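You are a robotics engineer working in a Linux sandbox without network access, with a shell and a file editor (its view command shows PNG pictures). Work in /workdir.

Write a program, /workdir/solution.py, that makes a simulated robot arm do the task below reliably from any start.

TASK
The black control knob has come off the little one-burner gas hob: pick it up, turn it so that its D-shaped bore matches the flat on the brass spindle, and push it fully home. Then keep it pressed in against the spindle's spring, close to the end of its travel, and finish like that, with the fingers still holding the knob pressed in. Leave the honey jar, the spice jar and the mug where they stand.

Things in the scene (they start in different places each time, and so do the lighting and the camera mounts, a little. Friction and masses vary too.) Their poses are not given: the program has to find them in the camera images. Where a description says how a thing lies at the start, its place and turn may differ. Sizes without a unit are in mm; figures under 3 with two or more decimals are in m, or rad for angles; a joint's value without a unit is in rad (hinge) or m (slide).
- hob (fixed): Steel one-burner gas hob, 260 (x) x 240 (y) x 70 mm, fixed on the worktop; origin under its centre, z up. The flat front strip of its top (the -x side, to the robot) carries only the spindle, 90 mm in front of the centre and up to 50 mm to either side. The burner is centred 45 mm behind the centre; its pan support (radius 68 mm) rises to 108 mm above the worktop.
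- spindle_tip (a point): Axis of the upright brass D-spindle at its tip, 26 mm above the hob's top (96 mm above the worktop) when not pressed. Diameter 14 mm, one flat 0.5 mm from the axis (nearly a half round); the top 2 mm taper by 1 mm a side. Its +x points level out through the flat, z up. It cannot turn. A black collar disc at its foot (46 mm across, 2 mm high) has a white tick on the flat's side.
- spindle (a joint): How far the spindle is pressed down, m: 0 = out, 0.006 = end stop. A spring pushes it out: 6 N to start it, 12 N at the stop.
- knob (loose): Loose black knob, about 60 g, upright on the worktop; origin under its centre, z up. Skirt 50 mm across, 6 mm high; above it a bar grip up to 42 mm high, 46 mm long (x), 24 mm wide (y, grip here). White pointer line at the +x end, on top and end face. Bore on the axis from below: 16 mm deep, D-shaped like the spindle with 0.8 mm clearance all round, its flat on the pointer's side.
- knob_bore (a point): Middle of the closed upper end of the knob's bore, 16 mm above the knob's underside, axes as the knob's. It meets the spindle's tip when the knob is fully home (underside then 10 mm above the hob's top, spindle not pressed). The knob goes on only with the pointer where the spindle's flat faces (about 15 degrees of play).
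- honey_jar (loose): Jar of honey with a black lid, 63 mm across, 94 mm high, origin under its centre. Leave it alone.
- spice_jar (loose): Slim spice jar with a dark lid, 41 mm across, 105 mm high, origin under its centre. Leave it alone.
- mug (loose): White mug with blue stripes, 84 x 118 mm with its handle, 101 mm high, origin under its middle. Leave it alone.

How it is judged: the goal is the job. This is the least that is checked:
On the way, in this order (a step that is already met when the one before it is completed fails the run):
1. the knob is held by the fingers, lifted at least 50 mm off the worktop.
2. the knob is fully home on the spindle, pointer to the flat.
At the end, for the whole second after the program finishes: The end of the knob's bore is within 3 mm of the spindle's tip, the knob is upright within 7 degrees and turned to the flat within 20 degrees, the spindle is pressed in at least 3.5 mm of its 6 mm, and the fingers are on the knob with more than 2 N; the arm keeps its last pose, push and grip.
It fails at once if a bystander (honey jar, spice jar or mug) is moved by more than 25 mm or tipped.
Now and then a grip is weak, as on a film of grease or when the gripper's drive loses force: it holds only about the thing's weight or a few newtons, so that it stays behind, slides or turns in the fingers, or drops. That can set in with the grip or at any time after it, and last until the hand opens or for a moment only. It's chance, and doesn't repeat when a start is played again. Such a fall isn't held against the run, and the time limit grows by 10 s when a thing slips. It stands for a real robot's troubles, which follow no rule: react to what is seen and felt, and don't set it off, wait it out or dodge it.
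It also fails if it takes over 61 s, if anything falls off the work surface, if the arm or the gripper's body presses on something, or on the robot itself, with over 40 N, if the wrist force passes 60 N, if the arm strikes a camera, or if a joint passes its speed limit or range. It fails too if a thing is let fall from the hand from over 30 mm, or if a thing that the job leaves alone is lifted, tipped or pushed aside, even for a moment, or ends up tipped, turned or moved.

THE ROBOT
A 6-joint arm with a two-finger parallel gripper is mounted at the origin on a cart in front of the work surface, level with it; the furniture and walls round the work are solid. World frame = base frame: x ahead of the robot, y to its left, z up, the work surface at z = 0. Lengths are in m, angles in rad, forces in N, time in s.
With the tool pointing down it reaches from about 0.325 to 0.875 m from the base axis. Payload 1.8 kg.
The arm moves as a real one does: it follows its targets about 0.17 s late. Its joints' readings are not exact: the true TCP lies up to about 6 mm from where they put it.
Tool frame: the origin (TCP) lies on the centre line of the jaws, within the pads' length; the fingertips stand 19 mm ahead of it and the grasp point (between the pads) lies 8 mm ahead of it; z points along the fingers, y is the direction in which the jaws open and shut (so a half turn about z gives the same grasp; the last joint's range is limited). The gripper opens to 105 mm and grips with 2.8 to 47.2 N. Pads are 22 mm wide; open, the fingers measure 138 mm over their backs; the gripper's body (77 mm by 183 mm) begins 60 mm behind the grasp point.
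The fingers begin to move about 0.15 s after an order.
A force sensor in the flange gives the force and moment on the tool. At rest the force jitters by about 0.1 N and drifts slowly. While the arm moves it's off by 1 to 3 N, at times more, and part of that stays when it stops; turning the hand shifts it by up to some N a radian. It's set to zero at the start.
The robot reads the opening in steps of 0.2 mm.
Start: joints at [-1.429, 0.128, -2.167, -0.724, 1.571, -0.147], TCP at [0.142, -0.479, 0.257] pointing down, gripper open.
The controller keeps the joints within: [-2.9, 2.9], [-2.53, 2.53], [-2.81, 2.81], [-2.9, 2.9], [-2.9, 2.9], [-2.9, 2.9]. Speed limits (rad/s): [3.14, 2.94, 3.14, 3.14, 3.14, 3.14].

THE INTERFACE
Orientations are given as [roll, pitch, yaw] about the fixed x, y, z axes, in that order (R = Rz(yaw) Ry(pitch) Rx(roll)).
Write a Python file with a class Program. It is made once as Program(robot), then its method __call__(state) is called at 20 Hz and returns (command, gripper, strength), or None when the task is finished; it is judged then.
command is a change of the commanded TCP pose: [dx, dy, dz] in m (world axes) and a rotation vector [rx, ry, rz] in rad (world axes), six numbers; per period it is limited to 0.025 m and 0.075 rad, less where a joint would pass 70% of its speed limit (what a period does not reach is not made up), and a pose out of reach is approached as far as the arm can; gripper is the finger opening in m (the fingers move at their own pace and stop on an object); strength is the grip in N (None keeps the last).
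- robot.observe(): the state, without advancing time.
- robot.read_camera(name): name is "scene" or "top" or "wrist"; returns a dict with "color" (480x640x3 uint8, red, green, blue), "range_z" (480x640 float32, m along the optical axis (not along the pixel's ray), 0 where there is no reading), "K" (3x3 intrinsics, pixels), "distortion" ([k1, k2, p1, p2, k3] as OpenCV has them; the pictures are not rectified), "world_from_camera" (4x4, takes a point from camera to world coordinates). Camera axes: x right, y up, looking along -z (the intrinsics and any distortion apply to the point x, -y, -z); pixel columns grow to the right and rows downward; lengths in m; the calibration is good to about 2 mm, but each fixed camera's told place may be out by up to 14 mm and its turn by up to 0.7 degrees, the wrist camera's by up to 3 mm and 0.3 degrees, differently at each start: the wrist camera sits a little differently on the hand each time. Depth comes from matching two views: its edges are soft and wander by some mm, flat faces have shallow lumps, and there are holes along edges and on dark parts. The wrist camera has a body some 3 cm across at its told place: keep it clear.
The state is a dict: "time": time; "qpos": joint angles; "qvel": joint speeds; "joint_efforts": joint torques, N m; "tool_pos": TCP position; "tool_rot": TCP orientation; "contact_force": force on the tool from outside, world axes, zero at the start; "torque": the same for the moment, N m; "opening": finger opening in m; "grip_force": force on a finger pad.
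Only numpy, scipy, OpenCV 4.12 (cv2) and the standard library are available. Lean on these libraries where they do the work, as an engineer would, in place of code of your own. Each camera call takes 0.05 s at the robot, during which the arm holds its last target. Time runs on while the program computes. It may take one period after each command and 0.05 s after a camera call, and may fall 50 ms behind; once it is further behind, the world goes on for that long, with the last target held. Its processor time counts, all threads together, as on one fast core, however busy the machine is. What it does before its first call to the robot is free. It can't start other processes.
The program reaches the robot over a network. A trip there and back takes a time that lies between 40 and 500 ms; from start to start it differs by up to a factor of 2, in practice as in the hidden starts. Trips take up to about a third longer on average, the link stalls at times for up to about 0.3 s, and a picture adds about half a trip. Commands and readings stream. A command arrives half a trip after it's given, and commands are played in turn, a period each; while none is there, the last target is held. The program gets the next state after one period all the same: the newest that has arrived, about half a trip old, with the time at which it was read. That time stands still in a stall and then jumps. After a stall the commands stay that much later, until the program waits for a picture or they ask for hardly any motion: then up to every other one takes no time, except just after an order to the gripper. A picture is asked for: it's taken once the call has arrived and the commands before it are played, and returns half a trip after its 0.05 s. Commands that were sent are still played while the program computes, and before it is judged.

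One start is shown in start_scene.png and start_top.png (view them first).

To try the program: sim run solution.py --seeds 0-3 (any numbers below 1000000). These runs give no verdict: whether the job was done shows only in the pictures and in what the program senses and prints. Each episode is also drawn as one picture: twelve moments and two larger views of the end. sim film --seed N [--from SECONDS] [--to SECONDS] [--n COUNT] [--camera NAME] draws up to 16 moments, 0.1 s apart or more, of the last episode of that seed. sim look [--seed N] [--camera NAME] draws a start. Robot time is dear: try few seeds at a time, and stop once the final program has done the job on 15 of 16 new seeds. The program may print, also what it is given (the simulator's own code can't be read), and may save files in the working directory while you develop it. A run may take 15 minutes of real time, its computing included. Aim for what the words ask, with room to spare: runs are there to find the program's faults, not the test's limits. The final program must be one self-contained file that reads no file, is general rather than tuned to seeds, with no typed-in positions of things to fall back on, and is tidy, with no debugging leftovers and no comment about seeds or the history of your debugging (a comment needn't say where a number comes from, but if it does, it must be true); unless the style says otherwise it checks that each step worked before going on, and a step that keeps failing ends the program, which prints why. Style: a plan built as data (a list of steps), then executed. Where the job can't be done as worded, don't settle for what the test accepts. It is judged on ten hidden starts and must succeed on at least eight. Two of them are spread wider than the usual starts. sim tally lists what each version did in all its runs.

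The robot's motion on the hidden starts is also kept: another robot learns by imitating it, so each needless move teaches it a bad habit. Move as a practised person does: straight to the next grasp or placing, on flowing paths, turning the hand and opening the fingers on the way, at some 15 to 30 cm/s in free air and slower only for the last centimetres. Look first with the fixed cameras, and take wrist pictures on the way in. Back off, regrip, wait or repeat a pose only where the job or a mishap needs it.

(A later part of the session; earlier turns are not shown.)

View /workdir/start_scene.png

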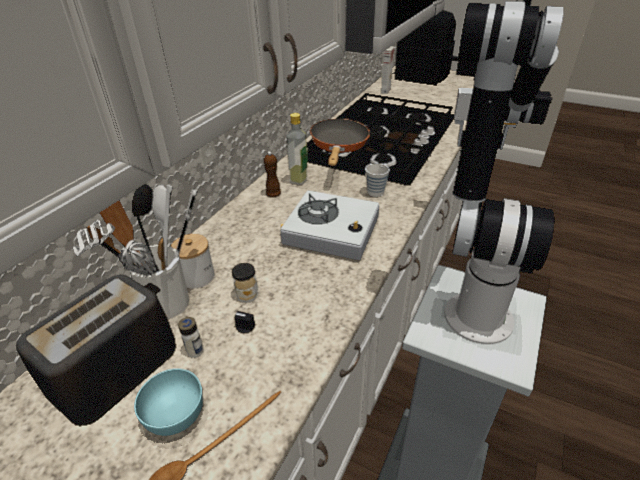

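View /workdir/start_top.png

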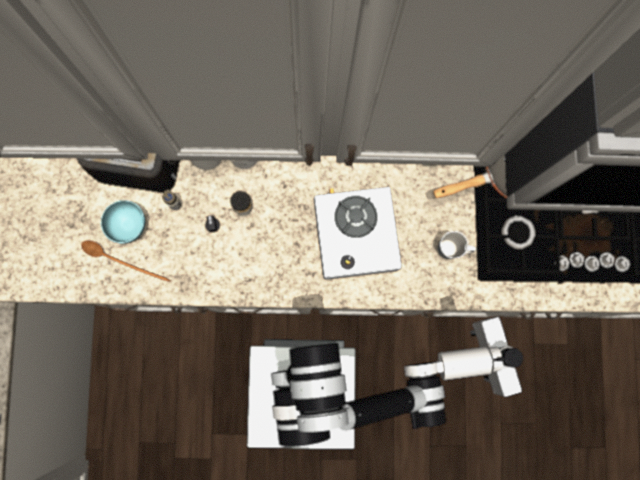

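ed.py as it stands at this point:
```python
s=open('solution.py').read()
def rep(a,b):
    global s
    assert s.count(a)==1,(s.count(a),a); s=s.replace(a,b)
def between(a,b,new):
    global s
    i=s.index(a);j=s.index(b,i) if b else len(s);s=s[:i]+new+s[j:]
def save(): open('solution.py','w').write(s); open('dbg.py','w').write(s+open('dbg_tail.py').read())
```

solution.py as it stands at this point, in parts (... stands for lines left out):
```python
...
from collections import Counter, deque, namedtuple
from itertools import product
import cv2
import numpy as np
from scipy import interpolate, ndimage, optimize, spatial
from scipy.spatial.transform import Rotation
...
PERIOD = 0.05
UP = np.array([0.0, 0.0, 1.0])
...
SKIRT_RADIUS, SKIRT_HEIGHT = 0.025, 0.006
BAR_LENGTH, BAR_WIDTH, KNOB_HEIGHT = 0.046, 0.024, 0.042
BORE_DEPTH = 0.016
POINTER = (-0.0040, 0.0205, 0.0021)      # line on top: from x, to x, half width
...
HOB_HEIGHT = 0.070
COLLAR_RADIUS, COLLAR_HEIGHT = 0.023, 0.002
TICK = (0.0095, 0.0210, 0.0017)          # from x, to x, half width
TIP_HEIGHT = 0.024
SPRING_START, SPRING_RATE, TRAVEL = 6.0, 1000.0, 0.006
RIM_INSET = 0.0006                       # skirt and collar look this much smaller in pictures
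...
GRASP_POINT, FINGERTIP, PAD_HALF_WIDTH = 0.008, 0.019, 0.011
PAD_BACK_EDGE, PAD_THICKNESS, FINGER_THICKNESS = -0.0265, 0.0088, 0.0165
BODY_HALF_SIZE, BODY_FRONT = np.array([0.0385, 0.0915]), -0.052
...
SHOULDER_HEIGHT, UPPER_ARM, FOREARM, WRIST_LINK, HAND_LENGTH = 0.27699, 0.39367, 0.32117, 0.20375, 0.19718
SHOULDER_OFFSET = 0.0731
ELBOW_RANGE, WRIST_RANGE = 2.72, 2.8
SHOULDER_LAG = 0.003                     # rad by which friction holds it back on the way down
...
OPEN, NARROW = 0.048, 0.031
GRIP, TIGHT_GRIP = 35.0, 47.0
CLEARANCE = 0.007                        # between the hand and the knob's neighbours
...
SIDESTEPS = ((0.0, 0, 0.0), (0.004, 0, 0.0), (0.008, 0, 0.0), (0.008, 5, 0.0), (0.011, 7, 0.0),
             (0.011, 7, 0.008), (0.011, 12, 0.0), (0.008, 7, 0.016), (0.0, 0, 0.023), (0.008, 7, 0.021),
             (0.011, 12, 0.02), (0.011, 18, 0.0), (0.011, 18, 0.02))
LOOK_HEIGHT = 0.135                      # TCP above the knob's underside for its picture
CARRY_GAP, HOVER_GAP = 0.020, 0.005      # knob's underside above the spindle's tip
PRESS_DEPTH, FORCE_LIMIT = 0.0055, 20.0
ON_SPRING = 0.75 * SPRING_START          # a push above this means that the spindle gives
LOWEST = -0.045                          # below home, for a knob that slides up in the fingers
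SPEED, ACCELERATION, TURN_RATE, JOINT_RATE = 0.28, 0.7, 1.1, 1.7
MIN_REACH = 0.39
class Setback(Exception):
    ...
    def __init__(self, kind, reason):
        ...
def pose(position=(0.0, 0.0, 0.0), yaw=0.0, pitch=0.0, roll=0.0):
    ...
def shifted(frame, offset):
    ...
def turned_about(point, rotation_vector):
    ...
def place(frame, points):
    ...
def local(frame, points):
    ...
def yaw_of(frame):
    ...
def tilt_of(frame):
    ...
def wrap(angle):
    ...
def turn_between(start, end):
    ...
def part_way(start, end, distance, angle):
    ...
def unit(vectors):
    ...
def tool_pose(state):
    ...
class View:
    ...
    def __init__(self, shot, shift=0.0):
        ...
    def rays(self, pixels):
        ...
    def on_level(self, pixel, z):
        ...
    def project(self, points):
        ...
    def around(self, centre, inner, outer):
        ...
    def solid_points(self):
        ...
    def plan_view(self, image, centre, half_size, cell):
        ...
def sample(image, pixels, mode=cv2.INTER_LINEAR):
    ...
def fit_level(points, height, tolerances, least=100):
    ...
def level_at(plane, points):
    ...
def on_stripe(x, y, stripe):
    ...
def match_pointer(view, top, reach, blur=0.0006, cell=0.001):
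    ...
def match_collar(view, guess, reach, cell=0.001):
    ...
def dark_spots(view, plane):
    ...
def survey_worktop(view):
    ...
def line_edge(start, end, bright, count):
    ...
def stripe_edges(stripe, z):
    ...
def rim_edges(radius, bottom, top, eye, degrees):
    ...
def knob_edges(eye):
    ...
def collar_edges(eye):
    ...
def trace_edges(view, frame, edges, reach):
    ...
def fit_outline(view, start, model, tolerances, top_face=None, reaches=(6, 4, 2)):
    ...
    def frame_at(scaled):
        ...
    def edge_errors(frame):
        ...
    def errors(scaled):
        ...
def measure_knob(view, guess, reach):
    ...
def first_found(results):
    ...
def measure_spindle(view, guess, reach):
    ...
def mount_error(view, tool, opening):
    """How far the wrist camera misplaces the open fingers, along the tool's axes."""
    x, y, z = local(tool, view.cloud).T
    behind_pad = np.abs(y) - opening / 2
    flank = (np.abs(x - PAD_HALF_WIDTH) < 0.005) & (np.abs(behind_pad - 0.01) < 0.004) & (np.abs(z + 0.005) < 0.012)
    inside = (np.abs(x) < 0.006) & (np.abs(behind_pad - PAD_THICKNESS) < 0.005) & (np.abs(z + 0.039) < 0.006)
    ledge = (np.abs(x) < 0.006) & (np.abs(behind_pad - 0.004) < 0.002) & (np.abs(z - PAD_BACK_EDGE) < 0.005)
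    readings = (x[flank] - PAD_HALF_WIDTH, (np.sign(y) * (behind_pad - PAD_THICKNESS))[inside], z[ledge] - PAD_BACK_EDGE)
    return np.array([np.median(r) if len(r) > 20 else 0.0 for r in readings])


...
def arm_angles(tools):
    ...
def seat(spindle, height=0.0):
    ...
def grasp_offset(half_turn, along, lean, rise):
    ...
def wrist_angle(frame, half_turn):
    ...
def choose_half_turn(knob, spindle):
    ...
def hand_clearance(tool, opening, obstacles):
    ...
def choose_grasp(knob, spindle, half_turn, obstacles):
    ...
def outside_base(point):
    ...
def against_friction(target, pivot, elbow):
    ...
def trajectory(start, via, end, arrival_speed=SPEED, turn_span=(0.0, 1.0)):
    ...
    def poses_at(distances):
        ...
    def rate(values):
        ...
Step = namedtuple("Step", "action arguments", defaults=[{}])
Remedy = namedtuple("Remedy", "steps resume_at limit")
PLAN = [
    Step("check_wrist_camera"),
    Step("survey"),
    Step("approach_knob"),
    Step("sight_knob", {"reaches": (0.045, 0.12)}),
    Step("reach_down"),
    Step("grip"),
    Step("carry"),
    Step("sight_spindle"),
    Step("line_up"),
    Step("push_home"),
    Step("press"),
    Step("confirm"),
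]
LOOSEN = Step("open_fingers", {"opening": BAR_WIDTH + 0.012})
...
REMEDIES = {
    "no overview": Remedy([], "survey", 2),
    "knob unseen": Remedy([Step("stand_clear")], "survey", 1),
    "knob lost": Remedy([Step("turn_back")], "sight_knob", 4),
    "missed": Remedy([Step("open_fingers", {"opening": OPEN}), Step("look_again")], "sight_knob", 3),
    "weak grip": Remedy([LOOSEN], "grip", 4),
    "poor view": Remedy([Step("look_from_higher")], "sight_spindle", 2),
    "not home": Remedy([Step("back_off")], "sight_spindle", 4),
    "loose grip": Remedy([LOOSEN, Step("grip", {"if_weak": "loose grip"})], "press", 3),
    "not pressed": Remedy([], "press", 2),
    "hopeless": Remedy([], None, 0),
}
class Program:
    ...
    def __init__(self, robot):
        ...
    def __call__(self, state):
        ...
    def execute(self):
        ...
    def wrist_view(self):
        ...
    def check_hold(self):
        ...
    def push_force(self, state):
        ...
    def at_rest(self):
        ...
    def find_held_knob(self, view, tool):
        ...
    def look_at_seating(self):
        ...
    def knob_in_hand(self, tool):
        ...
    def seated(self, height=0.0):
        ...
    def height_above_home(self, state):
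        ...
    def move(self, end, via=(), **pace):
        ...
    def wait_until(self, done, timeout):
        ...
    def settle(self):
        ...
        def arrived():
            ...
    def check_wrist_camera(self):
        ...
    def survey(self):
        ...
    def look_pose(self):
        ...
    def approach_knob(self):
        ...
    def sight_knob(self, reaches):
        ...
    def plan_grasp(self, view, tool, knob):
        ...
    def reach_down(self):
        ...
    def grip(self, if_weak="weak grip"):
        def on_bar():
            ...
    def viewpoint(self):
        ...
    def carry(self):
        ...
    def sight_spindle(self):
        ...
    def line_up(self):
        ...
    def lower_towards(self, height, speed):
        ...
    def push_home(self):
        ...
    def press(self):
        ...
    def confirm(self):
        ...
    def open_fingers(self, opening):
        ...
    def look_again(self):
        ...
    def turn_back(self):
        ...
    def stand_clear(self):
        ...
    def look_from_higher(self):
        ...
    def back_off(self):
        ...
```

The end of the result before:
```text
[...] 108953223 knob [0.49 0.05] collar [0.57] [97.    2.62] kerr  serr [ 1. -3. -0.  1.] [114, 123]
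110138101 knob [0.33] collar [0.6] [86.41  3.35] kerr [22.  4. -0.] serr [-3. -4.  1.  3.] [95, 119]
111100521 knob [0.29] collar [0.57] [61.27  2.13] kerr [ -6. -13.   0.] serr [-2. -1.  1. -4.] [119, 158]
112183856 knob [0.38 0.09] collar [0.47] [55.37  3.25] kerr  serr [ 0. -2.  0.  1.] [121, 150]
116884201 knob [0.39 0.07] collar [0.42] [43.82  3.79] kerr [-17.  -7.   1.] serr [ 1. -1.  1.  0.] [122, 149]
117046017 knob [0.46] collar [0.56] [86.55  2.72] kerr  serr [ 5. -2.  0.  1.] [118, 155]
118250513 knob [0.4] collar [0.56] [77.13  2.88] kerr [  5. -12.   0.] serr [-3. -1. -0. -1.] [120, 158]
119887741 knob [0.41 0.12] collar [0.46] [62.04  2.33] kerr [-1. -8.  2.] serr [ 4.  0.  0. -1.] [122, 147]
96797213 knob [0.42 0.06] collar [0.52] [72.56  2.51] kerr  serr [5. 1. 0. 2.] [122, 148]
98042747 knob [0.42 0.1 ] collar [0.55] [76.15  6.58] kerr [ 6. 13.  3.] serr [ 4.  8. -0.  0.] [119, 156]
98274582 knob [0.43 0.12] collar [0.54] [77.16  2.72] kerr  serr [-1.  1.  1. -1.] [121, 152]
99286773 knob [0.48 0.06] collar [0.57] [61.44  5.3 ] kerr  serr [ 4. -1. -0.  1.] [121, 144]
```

```bash
cd /workdir; sed -n '1,70p' solution.py; echo ...; sed -n '/^# -* the plan/,$p' solution.py; awk 'length>120' solution.py | wc -l; wc -l solution.py
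```

```text
"""Put the hob's knob back on its D-spindle and hold it pressed in.

The top camera gives the rough places of the knob and the spindle. The wrist camera
measures the knob before the grasp, and then the held knob and the spindle's collar in
one picture, so that the errors of the arm and of the camera's mount cancel. The push
home and the press go by the wrist force. PLAN and REMEDIES, near the end, say what is
done in which order.

Poses are 4x4 matrices in the world frame as the robot's readings give it; units are SI.
"""
from collections import Counter, deque, namedtuple
from itertools import product

import cv2
import numpy as np
from scipy import interpolate, ndimage, optimize, spatial
from scipy.spatial.transform import Rotation

cv2.setNumThreads(1)

PERIOD = 0.05
UP = np.array([0.0, 0.0, 1.0])

# Knob, in its own frame.
SKIRT_RADIUS, SKIRT_HEIGHT = 0.025, 0.006
BAR_LENGTH, BAR_WIDTH, KNOB_HEIGHT = 0.046, 0.024, 0.042
BORE_DEPTH = 0.016
POINTER = (-0.0040, 0.0205, 0.0021)      # line on top: from x, to x, half width

# Hob and spindle; the spindle's frame is the middle of the collar's top, x to the flat.
HOB_HEIGHT = 0.070
COLLAR_RADIUS, COLLAR_HEIGHT = 0.023, 0.002
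TICK = (0.0095, 0.0210, 0.0017)          # from x, to x, half width
TIP_HEIGHT = 0.024
SPRING_START, SPRING_RATE, TRAVEL = 6.0, 1000.0, 0.006

RIM_INSET = 0.0006                       # skirt and collar look this much smaller in pictures

# Hand, in the tool frame.
GRASP_POINT, FINGERTIP, PAD_HALF_WIDTH = 0.008, 0.019, 0.011
PAD_BACK_EDGE, PAD_THICKNESS, FINGER_THICKNESS = -0.0265, 0.0088, 0.0165
BODY_HALF_SIZE, BODY_FRONT = np.array([0.0385, 0.0915]), -0.052

# Arm: link lengths from the base outward, and the sideways step at the shoulder.
SHOULDER_HEIGHT, UPPER_ARM, FOREARM, WRIST_LINK, HAND_LENGTH = 0.27699, 0.39367, 0.32117, 0.20375, 0.19718
SHOULDER_OFFSET = 0.0731
ELBOW_RANGE, WRIST_RANGE = 2.72, 2.8
SHOULDER_LAG = 0.003                     # rad by which friction holds it back on the way down

# Choices.
OPEN, NARROW = 0.048, 0.031
GRIP, TIGHT_GRIP = 35.0, 47.0
CLEARANCE = 0.007                        # between the hand and the knob's neighbours
# Ways to grasp beside a neighbour, plainest first: (shift along the bar, lean in degrees, rise).
SIDESTEPS = ((0.0, 0, 0.0), (0.004, 0, 0.0), (0.008, 0, 0.0), (0.008, 5, 0.0), (0.011, 7, 0.0),
             (0.011, 7, 0.008), (0.011, 12, 0.0), (0.008, 7, 0.016), (0.0, 0, 0.023), (0.008, 7, 0.021),
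             (0.011, 12, 0.02), (0.011, 18, 0.0), (0.011, 18, 0.02))
LOOK_HEIGHT = 0.135                      # TCP above the knob's underside for its picture
CARRY_GAP, HOVER_GAP = 0.020, 0.005      # knob's underside above the spindle's tip
PRESS_DEPTH, FORCE_LIMIT = 0.0055, 20.0
ON_SPRING = 0.75 * SPRING_START          # a push above this means that the spindle gives
LOWEST = -0.045                          # below home, for a knob that slides up in the fingers
SPEED, ACCELERATION, TURN_RATE, JOINT_RATE = 0.28, 0.7, 1.1, 1.7
MIN_REACH = 0.39


class Setback(Exception):
    """A step did not work; `kind` selects the remedy."""

    def __init__(self, kind, reason):
...
# ---------------------------------------------------------------- the plan

Step = namedtuple("Step", "action arguments", defaults=[{}])
Remedy = namedtuple("Remedy", "steps resume_at limit")

PLAN = [
    Step("check_wrist_camera"),
    Step("survey"),
    Step("approach_knob"),
    Step("sight_knob", {"reaches": (0.045, 0.12)}),
    Step("reach_down"),
    Step("grip"),
    Step("carry"),
    Step("sight_spindle"),
    Step("line_up"),
    Step("push_home"),
    Step("press"),
    Step("confirm"),
]

LOOSEN = Step("open_fingers", {"opening": BAR_WIDTH + 0.012})

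# For each kind of setback: extra steps, where the plan goes on, and how often it may happen.
REMEDIES = {
    "no overview": Remedy([], "survey", 2),
    "knob unseen": Remedy([Step("stand_clear")], "survey", 1),
    "knob lost": Remedy([Step("turn_back")], "sight_knob", 4),
    "missed": Remedy([Step("open_fingers", {"opening": OPEN}), Step("look_again")], "sight_knob", 3),
    "weak grip": Remedy([LOOSEN], "grip", 4),
    "poor view": Remedy([Step("look_from_higher")], "sight_spindle", 2),
    "not home": Remedy([Step("back_off")], "sight_spindle", 4),
    "loose grip": Remedy([LOOSEN, Step("grip", {"if_weak": "loose grip"})], "press", 3),
    "not pressed": Remedy([], "press", 2),
    "hopeless": Remedy([], None, 0),
}


class Program:
    """Runs PLAN. Steps that move are generators, which yield one tool pose per period."""

    def __init__(self, robot):
        self.robot = robot
        self.state = self.start = self.command = None
        self.stride = np.zeros(3)             # the last commanded change of place
        self.elbow = None                     # the elbow's angle, kept during the descent
        self.height = None                    # commanded height of the knob above fully home
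        self.recent = deque(maxlen=5)
        self.opening, self.strength = None, GRIP
        self.holding = False
        self.knob = self.spindle = self.tall = self.half_turn = None
        self.top_error = np.zeros(3)          # wrist camera's world less the top camera's
        self.camera_in_tool = self.camera_error = None
        self.grasp = self.in_hand = None      # the tool's pose in the knob's frame: planned, seen
        self.free_force = np.zeros(3)
        self.run = self.execute()

    def __call__(self, state):
        self.state = state
        if not self.recent or state["time"] > self.recent[-1]["time"]:
            self.recent.append(state)
        if self.command is None:
            self.command = self.start = tool_pose(state)
            self.opening = state["opening"]
        target = next(self.run, None)
        if target is None:
            return None
        change = np.r_[target[:3, 3] - self.command[:3, 3], turn_between(self.command, target)]
        self.command, self.stride = target, change[:3]
        return change, self.opening, self.strength

    def execute(self):
        steps, setbacks = deque(PLAN), Counter()
        while steps:
            step = steps.popleft()
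            try:
                for target in getattr(self, step.action)(**step.arguments) or ():
                    yield target
                    self.check_hold()
            except Setback as setback:
                remedy = REMEDIES[setback.kind]
                setbacks[setback.kind] += 1
                if setbacks[setback.kind] > remedy.limit:
                    print(f"Giving up in {step.action}: {setback}.")
                    return
                print(f"{self.state['time']:.1f} s, {step.action}: {setback}; recovering.")
                resume = [s.action for s in PLAN].index(remedy.resume_at)
                steps = deque(remedy.steps + PLAN[resume:])
        print("Done: the knob is home and held pressed in.")

    # ------------------------------------------------------------ sensing

    def wrist_view(self):
        """A wrist picture and the tool's pose at the moment it was taken."""
        shot = self.robot.read_camera("wrist")
        self.state = self.robot.observe()
        tool = np.asarray(shot["world_from_camera"]) @ np.linalg.inv(self.camera_in_tool)
        return View(shot, -tool[:3, :3] @ self.camera_error), tool

    def check_hold(self):
        if self.holding and self.state["grip_force"] < 0.75 * GRIP:
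            self.strength = TIGHT_GRIP
        if self.holding and self.state["opening"] < BAR_WIDTH - 0.006:
            self.holding, self.knob = False, self.knob_in_hand(tool_pose(self.state))
            raise Setback("knob lost", "the knob slipped out of the fingers")

    def push_force(self, state):
        return state["contact_force"][2] - self.free_force[2]

    def at_rest(self):
        return np.abs(self.state["qvel"]).max() < 0.015

    def find_held_knob(self, view, tool):
        expected = self.knob_in_hand(tool)[:3, 3]
        return first_found(measure_knob(view, expected - slide * UP, 0.02) for slide in (0.0, 0.02, -0.02))

    def look_at_seating(self):
        """The knob's pose in the spindle's frame, or None; notes how far it has slid."""
        view, tool = self.wrist_view()
        knob = self.find_held_knob(view, tool)
        if knob is None:
            return None
        slide = self.knob_in_hand(tool)[2, 3] - knob[2, 3]
        self.in_hand, self.height = shifted(self.in_hand, slide * UP), self.height - slide
        return np.linalg.inv(self.spindle) @ knob

    def knob_in_hand(self, tool):
        return tool @ np.linalg.inv(self.in_hand)

    def seated(self, height=0.0):
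        """The tool's pose with the knob on the spindle's axis, `height` above fully home."""
        return seat(self.spindle, height) @ self.in_hand

    def height_above_home(self, state):
        return self.knob_in_hand(tool_pose(state))[2, 3] - seat(self.spindle)[2, 3]

    # ------------------------------------------------------------ moving

    def move(self, end, via=(), **pace):
        yield from trajectory(self.command, via, end, **pace)

    def wait_until(self, done, timeout):
        for _ in range(round(timeout / PERIOD)):
            if done():
                return True
            yield self.command
        return done()

    def settle(self):
        """Wait for the arm to stand at the commanded pose; returns whether it does."""
        def arrived():
            return np.linalg.norm(self.state["tool_pos"] - self.command[:3, 3]) < 0.003 and self.at_rest()
        return (yield from self.wait_until(arrived, 1.5))

    # ------------------------------------------------------------ steps of the plan

    def check_wrist_camera(self):
        shot, tool = self.robot.read_camera("wrist"), tool_pose(self.state)
        self.camera_in_tool = np.linalg.inv(tool) @ np.asarray(shot["world_from_camera"])
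        self.camera_error = mount_error(View(shot), tool, self.state["opening"])

    def survey(self):
        knob, spindle, tall = survey_worktop(View(self.robot.read_camera("top")))
        if self.spindle is None:
            self.spindle, self.tall = spindle, tall
        if knob is None or self.spindle is None:
            raise Setback("no overview", f"the top camera shows no {'upright knob' if knob is None else 'spindle'}")
        self.knob = shifted(knob, self.top_error)
        self.half_turn = choose_half_turn(self.knob, self.spindle)

    def look_pose(self):
        return pose(self.knob[:3, 3] + LOOK_HEIGHT * UP, yaw_of(self.knob) + np.pi * self.half_turn, roll=np.pi)

    def approach_knob(self):
        look = self.look_pose()
        start, end = self.command[:3, 3], look[:3, 3]
        via = []
        if np.linalg.norm(end - start) > 0.15:
            via = [outside_base(np.r_[(start + (end - start) * share)[:2], 0.19]) for share in (0.3, 0.75)]
        self.opening = OPEN
        yield from self.move(look, via, turn_span=(0.0, 0.9))

    def sight_knob(self, reaches):
        view, tool = self.wrist_view()
        expected = self.knob[:3, 3]
        other_level = np.r_[expected[:2], HOB_HEIGHT if expected[2] < HOB_HEIGHT / 2 else 0.0]
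        knob = first_found(measure_knob(view, guess, reach) for reach in reaches for guess in (expected, other_level))
        if knob is None:
            raise Setback("knob unseen", "the wrist camera finds no upright knob")
        if self.in_hand is None:
            self.top_error = knob[:3, 3] - self.knob[:3, 3]
            self.spindle, self.tall = shifted(self.spindle, self.top_error), self.tall + self.top_error
        self.plan_grasp(view, tool, knob)

    def plan_grasp(self, view, tool, knob):
        self.knob = knob if tilt_of(knob) > 0.06 else pose(knob[:3, 3], yaw_of(knob))
        self.half_turn = choose_half_turn(self.knob, self.spindle)
        seen = view.solid_points()
        seen = seen[(local(tool, seen)[:, 2] > FINGERTIP + 0.008) & (seen[:, 2] > knob[2, 3] + 0.012)]
        # The top camera's coarser points only fill in what the wrist camera does not see.
        gaps, _ = spatial.cKDTree(seen[:, :2]).query(self.tall[:, :2], distance_upper_bound=0.025)
        obstacles = np.r_[seen, self.tall[np.isinf(gaps)]]
        self.grasp, self.opening = choose_grasp(self.knob, self.spindle, self.half_turn, obstacles)
        self.in_hand = self.grasp

    def reach_down(self):
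        grasp = self.knob @ self.grasp
        room = min(self.command[2, 3] - grasp[2, 3], 0.12)
        via = [grasp[:3, 3] + share * room * self.knob[:3, 2] for share in (0.8, 0.4)]
        free = self.state["contact_force"][2]
        for target in self.move(grasp, via, arrival_speed=0.05, turn_span=(0.0, 0.6)):
            yield target
            if self.state["contact_force"][2] - free > 12:
                raise Setback("missed", "the hand met something on its way down")

    def grip(self, if_weak="weak grip"):
        def on_bar():
            return all(abs(state["opening"] - BAR_WIDTH) < 0.003 for state in list(self.recent)[-2:])

        self.opening, self.strength = 0.0, GRIP
        yield from self.wait_until(lambda: on_bar() or self.state["opening"] < BAR_WIDTH / 2, 1.6)
        if not on_bar():
            raise Setback("missed", f"the fingers closed to {self.state['opening'] * 1000:.0f} mm")
        if not (yield from self.wait_until(lambda: self.state["grip_force"] > 0.75 * GRIP, 0.15)):
            raise Setback(if_weak, f"the fingers press with only {self.state['grip_force']:.1f} N")
        self.holding = True

    def viewpoint(self):
        """Just short of the spindle along the hob's front strip, with the collar in sight."""
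        above = self.seated(BORE_DEPTH + CARRY_GAP)
        along_strip = np.copysign(np.pi / 2, self.spindle[1, 3] - self.knob[1, 3])
        heading = yaw_of(above) + np.clip(wrap(along_strip - yaw_of(above)), -1.3, 1.3)
        return shifted(above, -0.05 * np.array([np.cos(heading), np.sin(heading), 0.0]))

    def carry(self):
        end = self.viewpoint()
        corner = np.r_[self.command[:2, 3], end[2, 3] + 0.005]
        across = end[:3, 3] - corner
        onward = corner + across * min(0.5, 0.12 / np.linalg.norm(across))
        yield from self.move(end, [self.command[:3, 3] + 0.01 * UP, corner, onward], turn_span=(0.2, 0.95))

    def sight_spindle(self):
        view, tool = self.wrist_view()
        self.check_hold()
        spindle = measure_spindle(view, self.spindle[:3, 3], 0.03)
        if spindle is None:
            raise Setback("poor view", "the wrist camera does not find the collar")
        knob = self.find_held_knob(view, tool)
        if knob is None:
            raise Setback("poor view", "the wrist camera does not find the held knob")
        self.spindle, self.in_hand = spindle, np.linalg.inv(knob) @ tool

    def line_up(self):
        """Bring the bore over the tip, with more room if the knob has been sliding."""
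        slid = self.in_hand[2, 3] - self.grasp[2, 3]
        self.height = BORE_DEPTH + (CARRY_GAP - 0.005 if slid > 0.005 else HOVER_GAP)
        end = self.seated(self.height)
        via = [np.r_[self.command[:2, 3], end[2, 3]]] if end[2, 3] > self.command[2, 3] + 0.005 else []
        yield from self.move(end, via, arrival_speed=0.06, turn_span=(0.0, 0.8))
        if not (yield from self.settle()):
            self.command = tool_pose(self.state)
            raise Setback("not home", "the hand did not arrive above the spindle")
        self.free_force = np.mean([state["contact_force"] for state in self.recent], axis=0)

    def lower_towards(self, height, speed):
        """The next pose down the spindle's axis; it never goes back up."""
        self.height -= np.clip((self.height - height) * 0.5, 0.0, speed * PERIOD)
        target = self.seated(self.height)
        target = against_friction(target, self.knob_in_hand(target)[:3, 3], self.elbow)
        return part_way(self.command, target, 0.002, 0.01)

    def push_home(self):
        """Lower the knob down the spindle until the bore's end meets the tip."""
        free_at, stalled = self.height, 0
        for tick in range(round(8 / PERIOD)):
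            if tick < 5:                      # the elbow may still be creeping to its stop
                self.elbow = self.state["qpos"][2]
            reached = self.height_above_home(self.state)
            if self.push_force(self.state) < ON_SPRING:
                free_at, stalled = reached, 0
            elif free_at < 0.003:
                return
            elif self.at_rest():
                stalled += 1
            if stalled > 3:
                # Either the knob rests on the tip, or it had slid in the fingers and is home.
                self.look_at_seating()
                if self.height_above_home(self.state) < 0.001:
                    return
                raise Setback("not home", "the knob rests on the spindle without going on")
            # Readings come late, so the command leads them only by what the spring takes up.
            floor = max(free_at - TRAVEL - 0.001, min(free_at, 0.0) - PRESS_DEPTH, LOWEST)
            yield self.lower_towards(floor, 0.018)
        raise Setback("not home", "the knob met no spring")

    def press(self):
        """Press until force and depth both say that the spindle is near the end of its travel."""
        wanted = SPRING_START + SPRING_RATE * PRESS_DEPTH
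        sag, idle = 0.0003, 0
        for _ in range(round(5 / PERIOD)):
            readings = [(self.height_above_home(state), self.push_force(state)) for state in self.recent]
            loaded = [reading for reading in readings if reading[1] > ON_SPRING]
            height, force = np.mean(loaded, axis=0) if loaded else (readings[-1][0], ON_SPRING)
            goal = min(height - (wanted - force) / SPRING_RATE, -0.0045)
            idle = idle + 1 if self.at_rest() and np.linalg.norm(self.stride) < 0.0001 else 0
            if force > FORCE_LIMIT or (height - goal < 0.0007 and idle > 1):
                return
            if idle > 10:
                sag, idle = height - self.height, 0
            yield self.lower_towards(max(goal - sag, LOWEST), 0.015)
        raise Setback("not pressed", f"the push stays at {force:.1f} N")

    def confirm(self):
        knob = self.look_at_seating()
        if knob is None:
            raise Setback("not pressed", "the wrist camera does not find the knob on the spindle")
        depth, force = -self.height_above_home(self.state), self.push_force(self.state)
        report = (f"{depth * 1000:.1f} mm down with {force:.1f} N, {abs(np.degrees(yaw_of(knob))):.0f} deg from the "
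                  f"flat and {np.degrees(tilt_of(knob)):.0f} deg from upright")
        jammed = depth < 0.0035 and force > FORCE_LIMIT
        if jammed or depth > TRAVEL + 0.0025 or abs(yaw_of(knob)) > 0.3 or tilt_of(knob) > 0.11:
            raise Setback("not home", f"the knob sits badly, {report}")
        if self.state["grip_force"] < GRIP / 4:
            raise Setback("loose grip", f"the grip is down to {self.state['grip_force']:.1f} N")
        if depth < 0.004 or force < SPRING_START + SPRING_RATE * 0.0043:
            raise Setback("not pressed", f"the knob is only {report}")
        print(f"The knob is {report}.")

    # ------------------------------------------------------------ steps of the remedies

    def open_fingers(self, opening):
        self.holding, self.opening = False, opening
        yield from self.wait_until(lambda: self.state["opening"] > opening - 0.004, 1.2)

    def look_again(self):
        look = self.look_pose()
        lower, higher = sorted((self.command[:3, 3], look[:3, 3]), key=lambda point: point[2])
        yield from self.move(look, [np.r_[lower[:2], higher[2]]], turn_span=(0.4, 1.0))

    def turn_back(self):
        """Stop, and go back over the place where the knob left the fingers."""
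        self.opening = OPEN
        while np.linalg.norm(self.stride) > 0.003:
            yield shifted(self.command, self.stride - 0.003 * unit(self.stride))
        near_hob = np.linalg.norm(self.knob[:2, 3] - self.spindle[:2, 3]) < 0.13
        self.knob = pose([*self.knob[:2, 3], HOB_HEIGHT if near_hob else 0.0], yaw_of(self.knob))
        yield from self.look_again()

    def stand_clear(self):
        """Take the arm out of the top camera's view of the worktop."""
        above = np.r_[self.command[:2, 3], 0.2]
        midway = outside_base((above + self.start[:3, 3]) / 2)
        yield from self.move(self.start, [above, midway], turn_span=(0.2, 1.0))

    def look_from_higher(self):
        yield from self.move(shifted(self.command, 0.02 * UP))

    def back_off(self):
        """Draw the knob straight off the spindle and return to where both can be seen."""
        end = self.viewpoint()
        via = [np.r_[self.command[:2, 3], end[2, 3] - drop] for drop in (0.015, 0.0)]
        yield from self.move(end, via, turn_span=(0.5, 1.0))
1
927 solution.py
```

```bash
cd /workdir; awk 'length>120{print NR": "$0}' solution.py; grep -n '^def \|^class ' solution.py | awk '{print $2}' | cut -d'(' -f1 | sort | uniq -d
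python3 - <<'E'
from ed import *
rep('''    readings = (x[flank] - PAD_HALF_WIDTH, (np.sign(y) * (behind_pad - PAD_THICKNESS))[inside], z[ledge] - PAD_BACK_EDGE)
''','''    readings = (x[flank] - PAD_HALF_WIDTH,
                (np.sign(y) * (behind_pad - PAD_THICKNESS))[inside],
                z[ledge] - PAD_BACK_EDGE)
''')
rep('''        """Bring the bore''','''        """Bring the bore''')
rep("            if idle > 10:\n","            if idle > 10:                     # the arm has stopped short of its command\n")
rep("    def check_wrist_camera(self):\n",'    def check_wrist_camera(self):\n        """Note where the wrist camera sits, and correct that by the fingers it sees."""\n')
rep("    def check_hold(self):\n",'    def check_hold(self):\n        """Tighten a grip that weakens, and notice when the fingers close on nothing."""\n')
save()
E
sim run solution.py --seeds 200-207
```

```text
436:     readings = (x[flank] - PAD_HALF_WIDTH, (np.sign(y) * (behind_pad - PAD_THICKNESS))[inside], z[ledge] - PAD_BACK_EDGE)
seed 200: ran (13.87 s, 0.27 s of it while the program computed)
  peaks (forces smoothed over 0.04 s; joint_speed as a share of its limit): {'wrist_N': 16.96, 'joint_speed': 0.29}
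  printed:
    The knob is 5.4 mm down with 13.2 N, 0 deg from the flat and 1 deg from upright.
    Done: the knob is home and held pressed in.
seed 201: ran (13.07 s, 0.19 s of it while the program computed)
  peaks (forces smoothed over 0.04 s; joint_speed as a share of its limit): {'wrist_N': 11.44, 'joint_speed': 0.25}
  printed:
    The knob is 5.5 mm down with 11.0 N, 0 deg from the flat and 1 deg from upright.
    Done: the knob is home and held pressed in.
seed 202: ran (14.66 s, 0.19 s of it while the program computed)
  peaks (forces smoothed over 0.04 s; joint_speed as a share of its limit): {'wrist_N': 12.27, 'joint_speed': 0.28}
  printed:
    The knob is 5.9 mm down with 11.1 N, 0 deg from the flat and 1 deg from upright.
    Done: the knob is home and held pressed in.
seed 203: ran (13.45 s, 0.18 s of it while the program computed)
  peaks (forces smoothed over 0.04 s; joint_speed as a share of its limit): {'wrist_N': 13.0, 'joint_speed': 0.25}
  printed:
    The knob is 5.4 mm down with 11.5 N, 0 deg from the flat and 1 deg from upright.
    Done: the knob is home and held pressed in.
seed 204: ran (14.32 s, 0.17 s of it while the program computed)
  peaks (forces smoothed over 0.04 s; joint_speed as a share of its limit): {'wrist_N': 12.36, 'joint_speed': 0.25}
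  printed:
    The knob is 5.2 mm down with 11.3 N, 0 deg from the flat and 0 deg from upright.
    Done: the knob is home and held pressed in.
seed 205: ran (13.59 s, 0.11 s of it while the program computed)
  peaks (forces smoothed over 0.04 s; joint_speed as a share of its limit): {'wrist_N': 14.12, 'joint_speed': 0.29}
  printed:
    The knob is 5.8 mm down with 11.5 N, 0 deg from the flat and 0 deg from upright.
    Done: the knob is home and held pressed in.
seed 206: ran (14.06 s, 0.11 s of it while the program computed)
  peaks (forces smoothed over 0.04 s; joint_speed as a share of its limit): {'wrist_N': 15.61, 'joint_speed': 0.26}
  printed:
    The knob is 5.9 mm down with 11.6 N, 0 deg from the flat and 1 deg from upright.
    Done: the knob is home and held pressed in.
seed 207: ran (15.45 s, 0.13 s of it while the program computed)
  peaks (forces smoothed over 0.04 s; joint_speed as a share of its limit): {'wrist_N': 12.24, 'joint_speed': 0.28}
  printed:
    The knob is 5.7 mm down with 11.1 N, 0 deg from the flat and 1 deg from upright.
    Done: the knob is home and held pressed in.
seed 200 drawn, picture: /workdir/pics/film_50_200.png
seed 201 drawn, picture: /workdir/pics/film_50_201.png
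seed 202 drawn, picture: /workdir/pics/film_50_202.png
seed 203 drawn, picture: /workdir/pics/film_50_203.png
seed 204 drawn, picture: /workdir/pics/film_50_204.png
seed 205 drawn, picture: /workdir/pics/film_50_205.png
seed 206 drawn, picture: /workdir/pics/film_50_206.png
seed 207 drawn, picture: /workdir/pics/film_50_207.png
8 run
```

```bash
cd /workdir; sim run solution.py --seeds 208-215 | grep -v drawn; sim tally | tail -3; python3 -c "
import cv2,glob,numpy as np
I=[cv2.imread(sorted(glob.glob(f'pics/film_*_{s}.png'))[-1]) for s in range(200,216)]
I=[cv2.resize(np.hstack([a[675:,120:520],a[780:1020,680:1100].repeat(2,0)[:450].repeat(1,1)[:, :0]]),None,fx=.6,fy=.6) if 0 else np.hstack([cv2.resize(a[825:1125,200:480],(196,210)),a[800:1010,720:1080]]) for a in I]
cv2.imwrite('a.png',np.vstack([np.hstack(I[i:i+3]+[I[0]*0]*(3-len(I[i:i+3]))) for i in range(0,16,3)]))"
```

View /workdir/a.png

```text
seed 208: ran (12.46 s, 0.12 s of it while the program computed)
  peaks (forces smoothed over 0.04 s; joint_speed as a share of its limit): {'wrist_N': 11.66, 'joint_speed': 0.28}
  printed:
    The knob is 5.7 mm down with 11.2 N, 0 deg from the flat and 0 deg from upright.
    Done: the knob is home and held pressed in.
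seed 209: ran (13.06 s, 0.17 s of it while the program computed)
  peaks (forces smoothed over 0.04 s; joint_speed as a share of its limit): {'wrist_N': 12.32, 'joint_speed': 0.26}
  printed:
    The knob is 6.0 mm down with 11.3 N, 0 deg from the flat and 1 deg from upright.
    Done: the knob is home and held pressed in.
seed 210: ran (13.12 s, 0.19 s of it while the program computed)
  peaks (forces smoothed over 0.04 s; joint_speed as a share of its limit): {'wrist_N': 15.68, 'joint_speed': 0.24}
  printed:
    The knob is 5.6 mm down with 11.6 N, 0 deg from the flat and 1 deg from upright.
    Done: the knob is home and held pressed in.
seed 211: ran (13.74 s, 0.17 s of it while the program computed)
  peaks (forces smoothed over 0.04 s; joint_speed as a share of its limit): {'wrist_N': 11.53, 'joint_speed': 0.26}
  printed:
    The knob is 5.9 mm down with 11.4 N, 0 deg from the flat and 1 deg from upright.
    Done: the knob is home and held pressed in.
seed 212: ran (14.71 s, 0.2 s of it while the program computed)
  peaks (forces smoothed over 0.04 s; joint_speed as a share of its limit): {'wrist_N': 21.77, 'joint_speed': 0.28}
  printed:
    The knob is 5.6 mm down with 16.8 N, 0 deg from the flat and 1 deg from upright.
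    Done: the knob is home and held pressed in.
seed 213: ran (12.65 s, 0.12 s of it while the program computed)
  peaks (forces smoothed over 0.04 s; joint_speed as a share of its limit): {'wrist_N': 10.78, 'joint_speed': 0.36}
  printed:
    The knob is 5.9 mm down with 10.9 N, 0 deg from the flat and 0 deg from upright.
    Done: the knob is home and held pressed in.
seed 214: ran (14.84 s, 0.21 s of it while the program computed)
  peaks (forces smoothed over 0.04 s; joint_speed as a share of its limit): {'wrist_N': 12.3, 'joint_speed': 0.25}
  printed:
    The knob is 5.2 mm down with 11.3 N, 0 deg from the flat and 1 deg from upright.
    Done: the knob is home and held pressed in.
seed 215: ran (14.14 s, 0.21 s of it while the program computed)
  peaks (forces smoothed over 0.04 s; joint_speed as a share of its limit): {'wrist_N': 11.67, 'joint_speed': 0.27}
  printed:
    The knob is 5.1 mm down with 11.5 N, 0 deg from the flat and 0 deg from upright.
    Done: the knob is home and held pressed in.
8 run
version 17, inj.py: 1 runs, on seeds 16; peak wrist force 13 N, highest fall 0 mm, largest shift of a thing to be left alone 0 mm
version 18, inj.py: 1 runs, on seeds 17; peak wrist force 31 N, highest fall 0 mm, largest shift of a thing to be left alone 0 mm
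version 19, solution.py as it stands: 16 runs, on seeds 200-215; peak wrist force 22 N, highest fall 0 mm, largest shift of a thing to be left alone 0 mm
```

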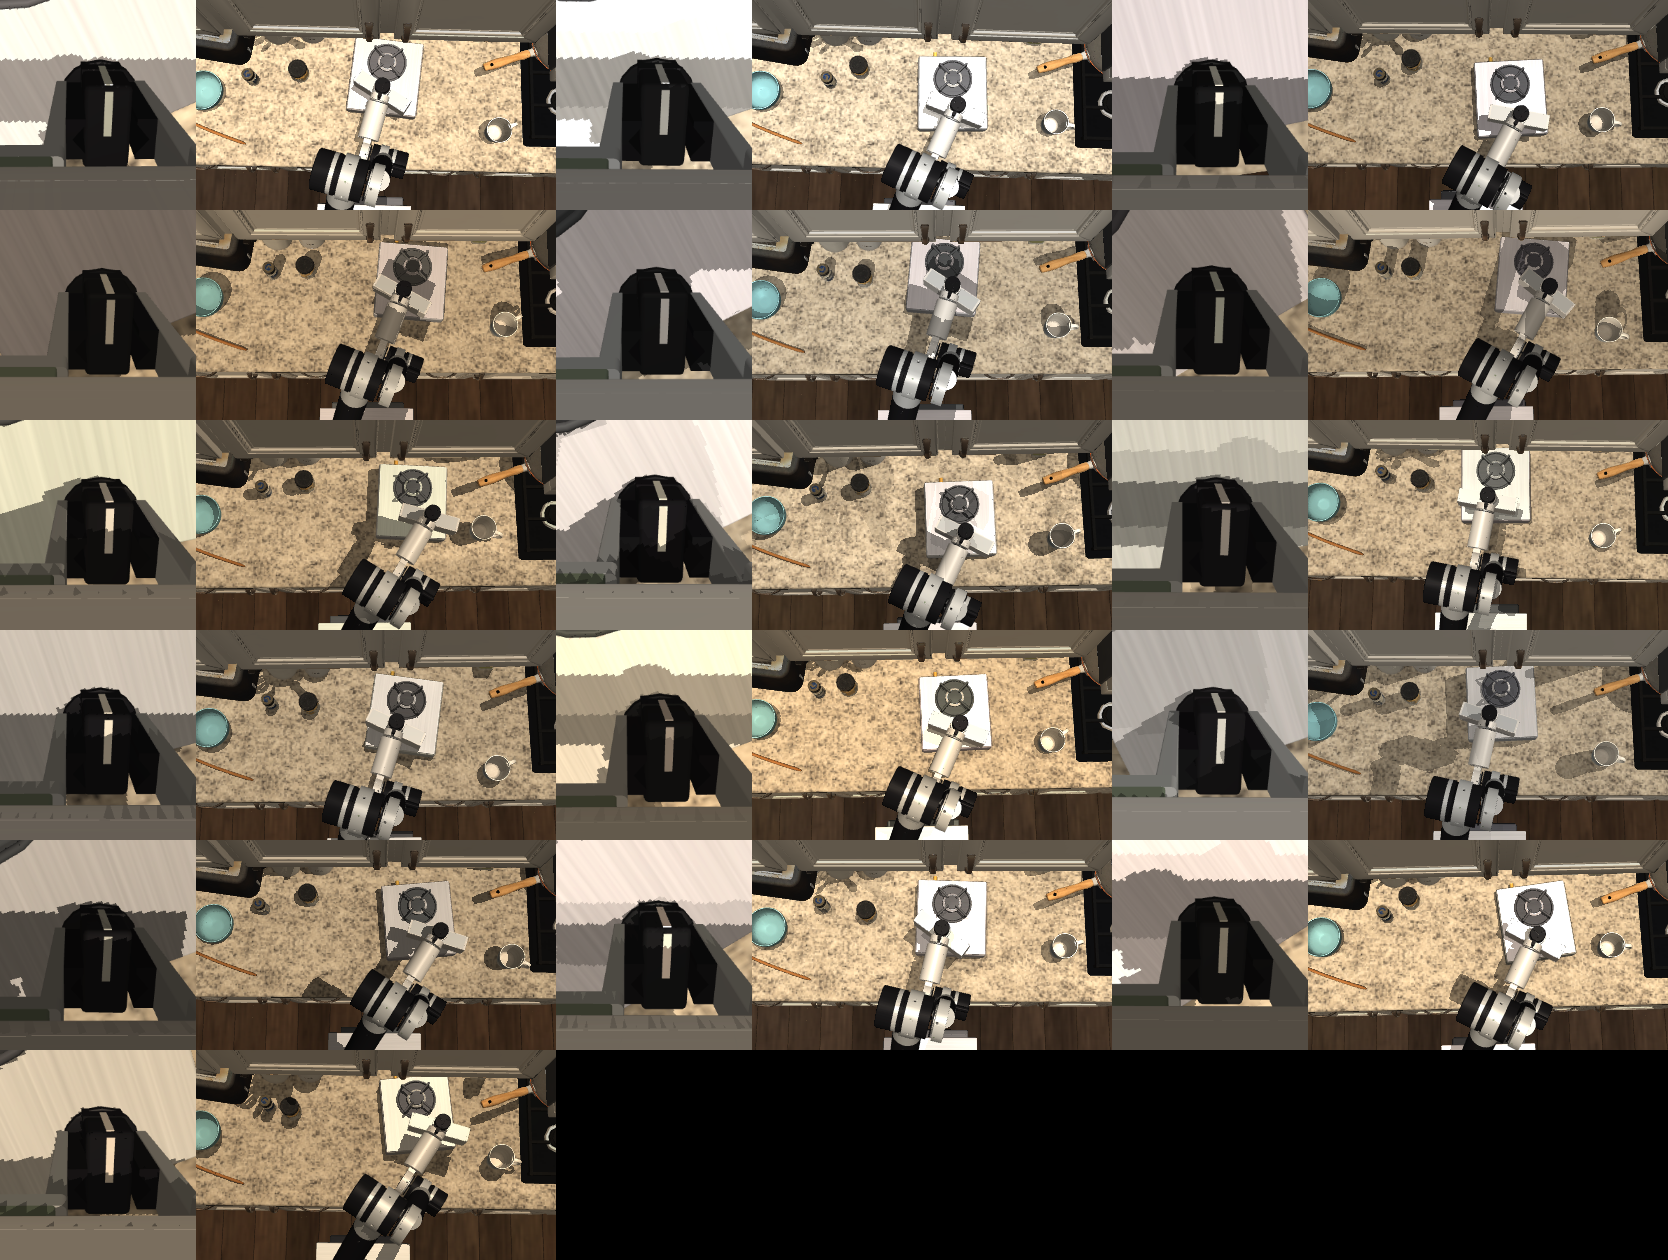

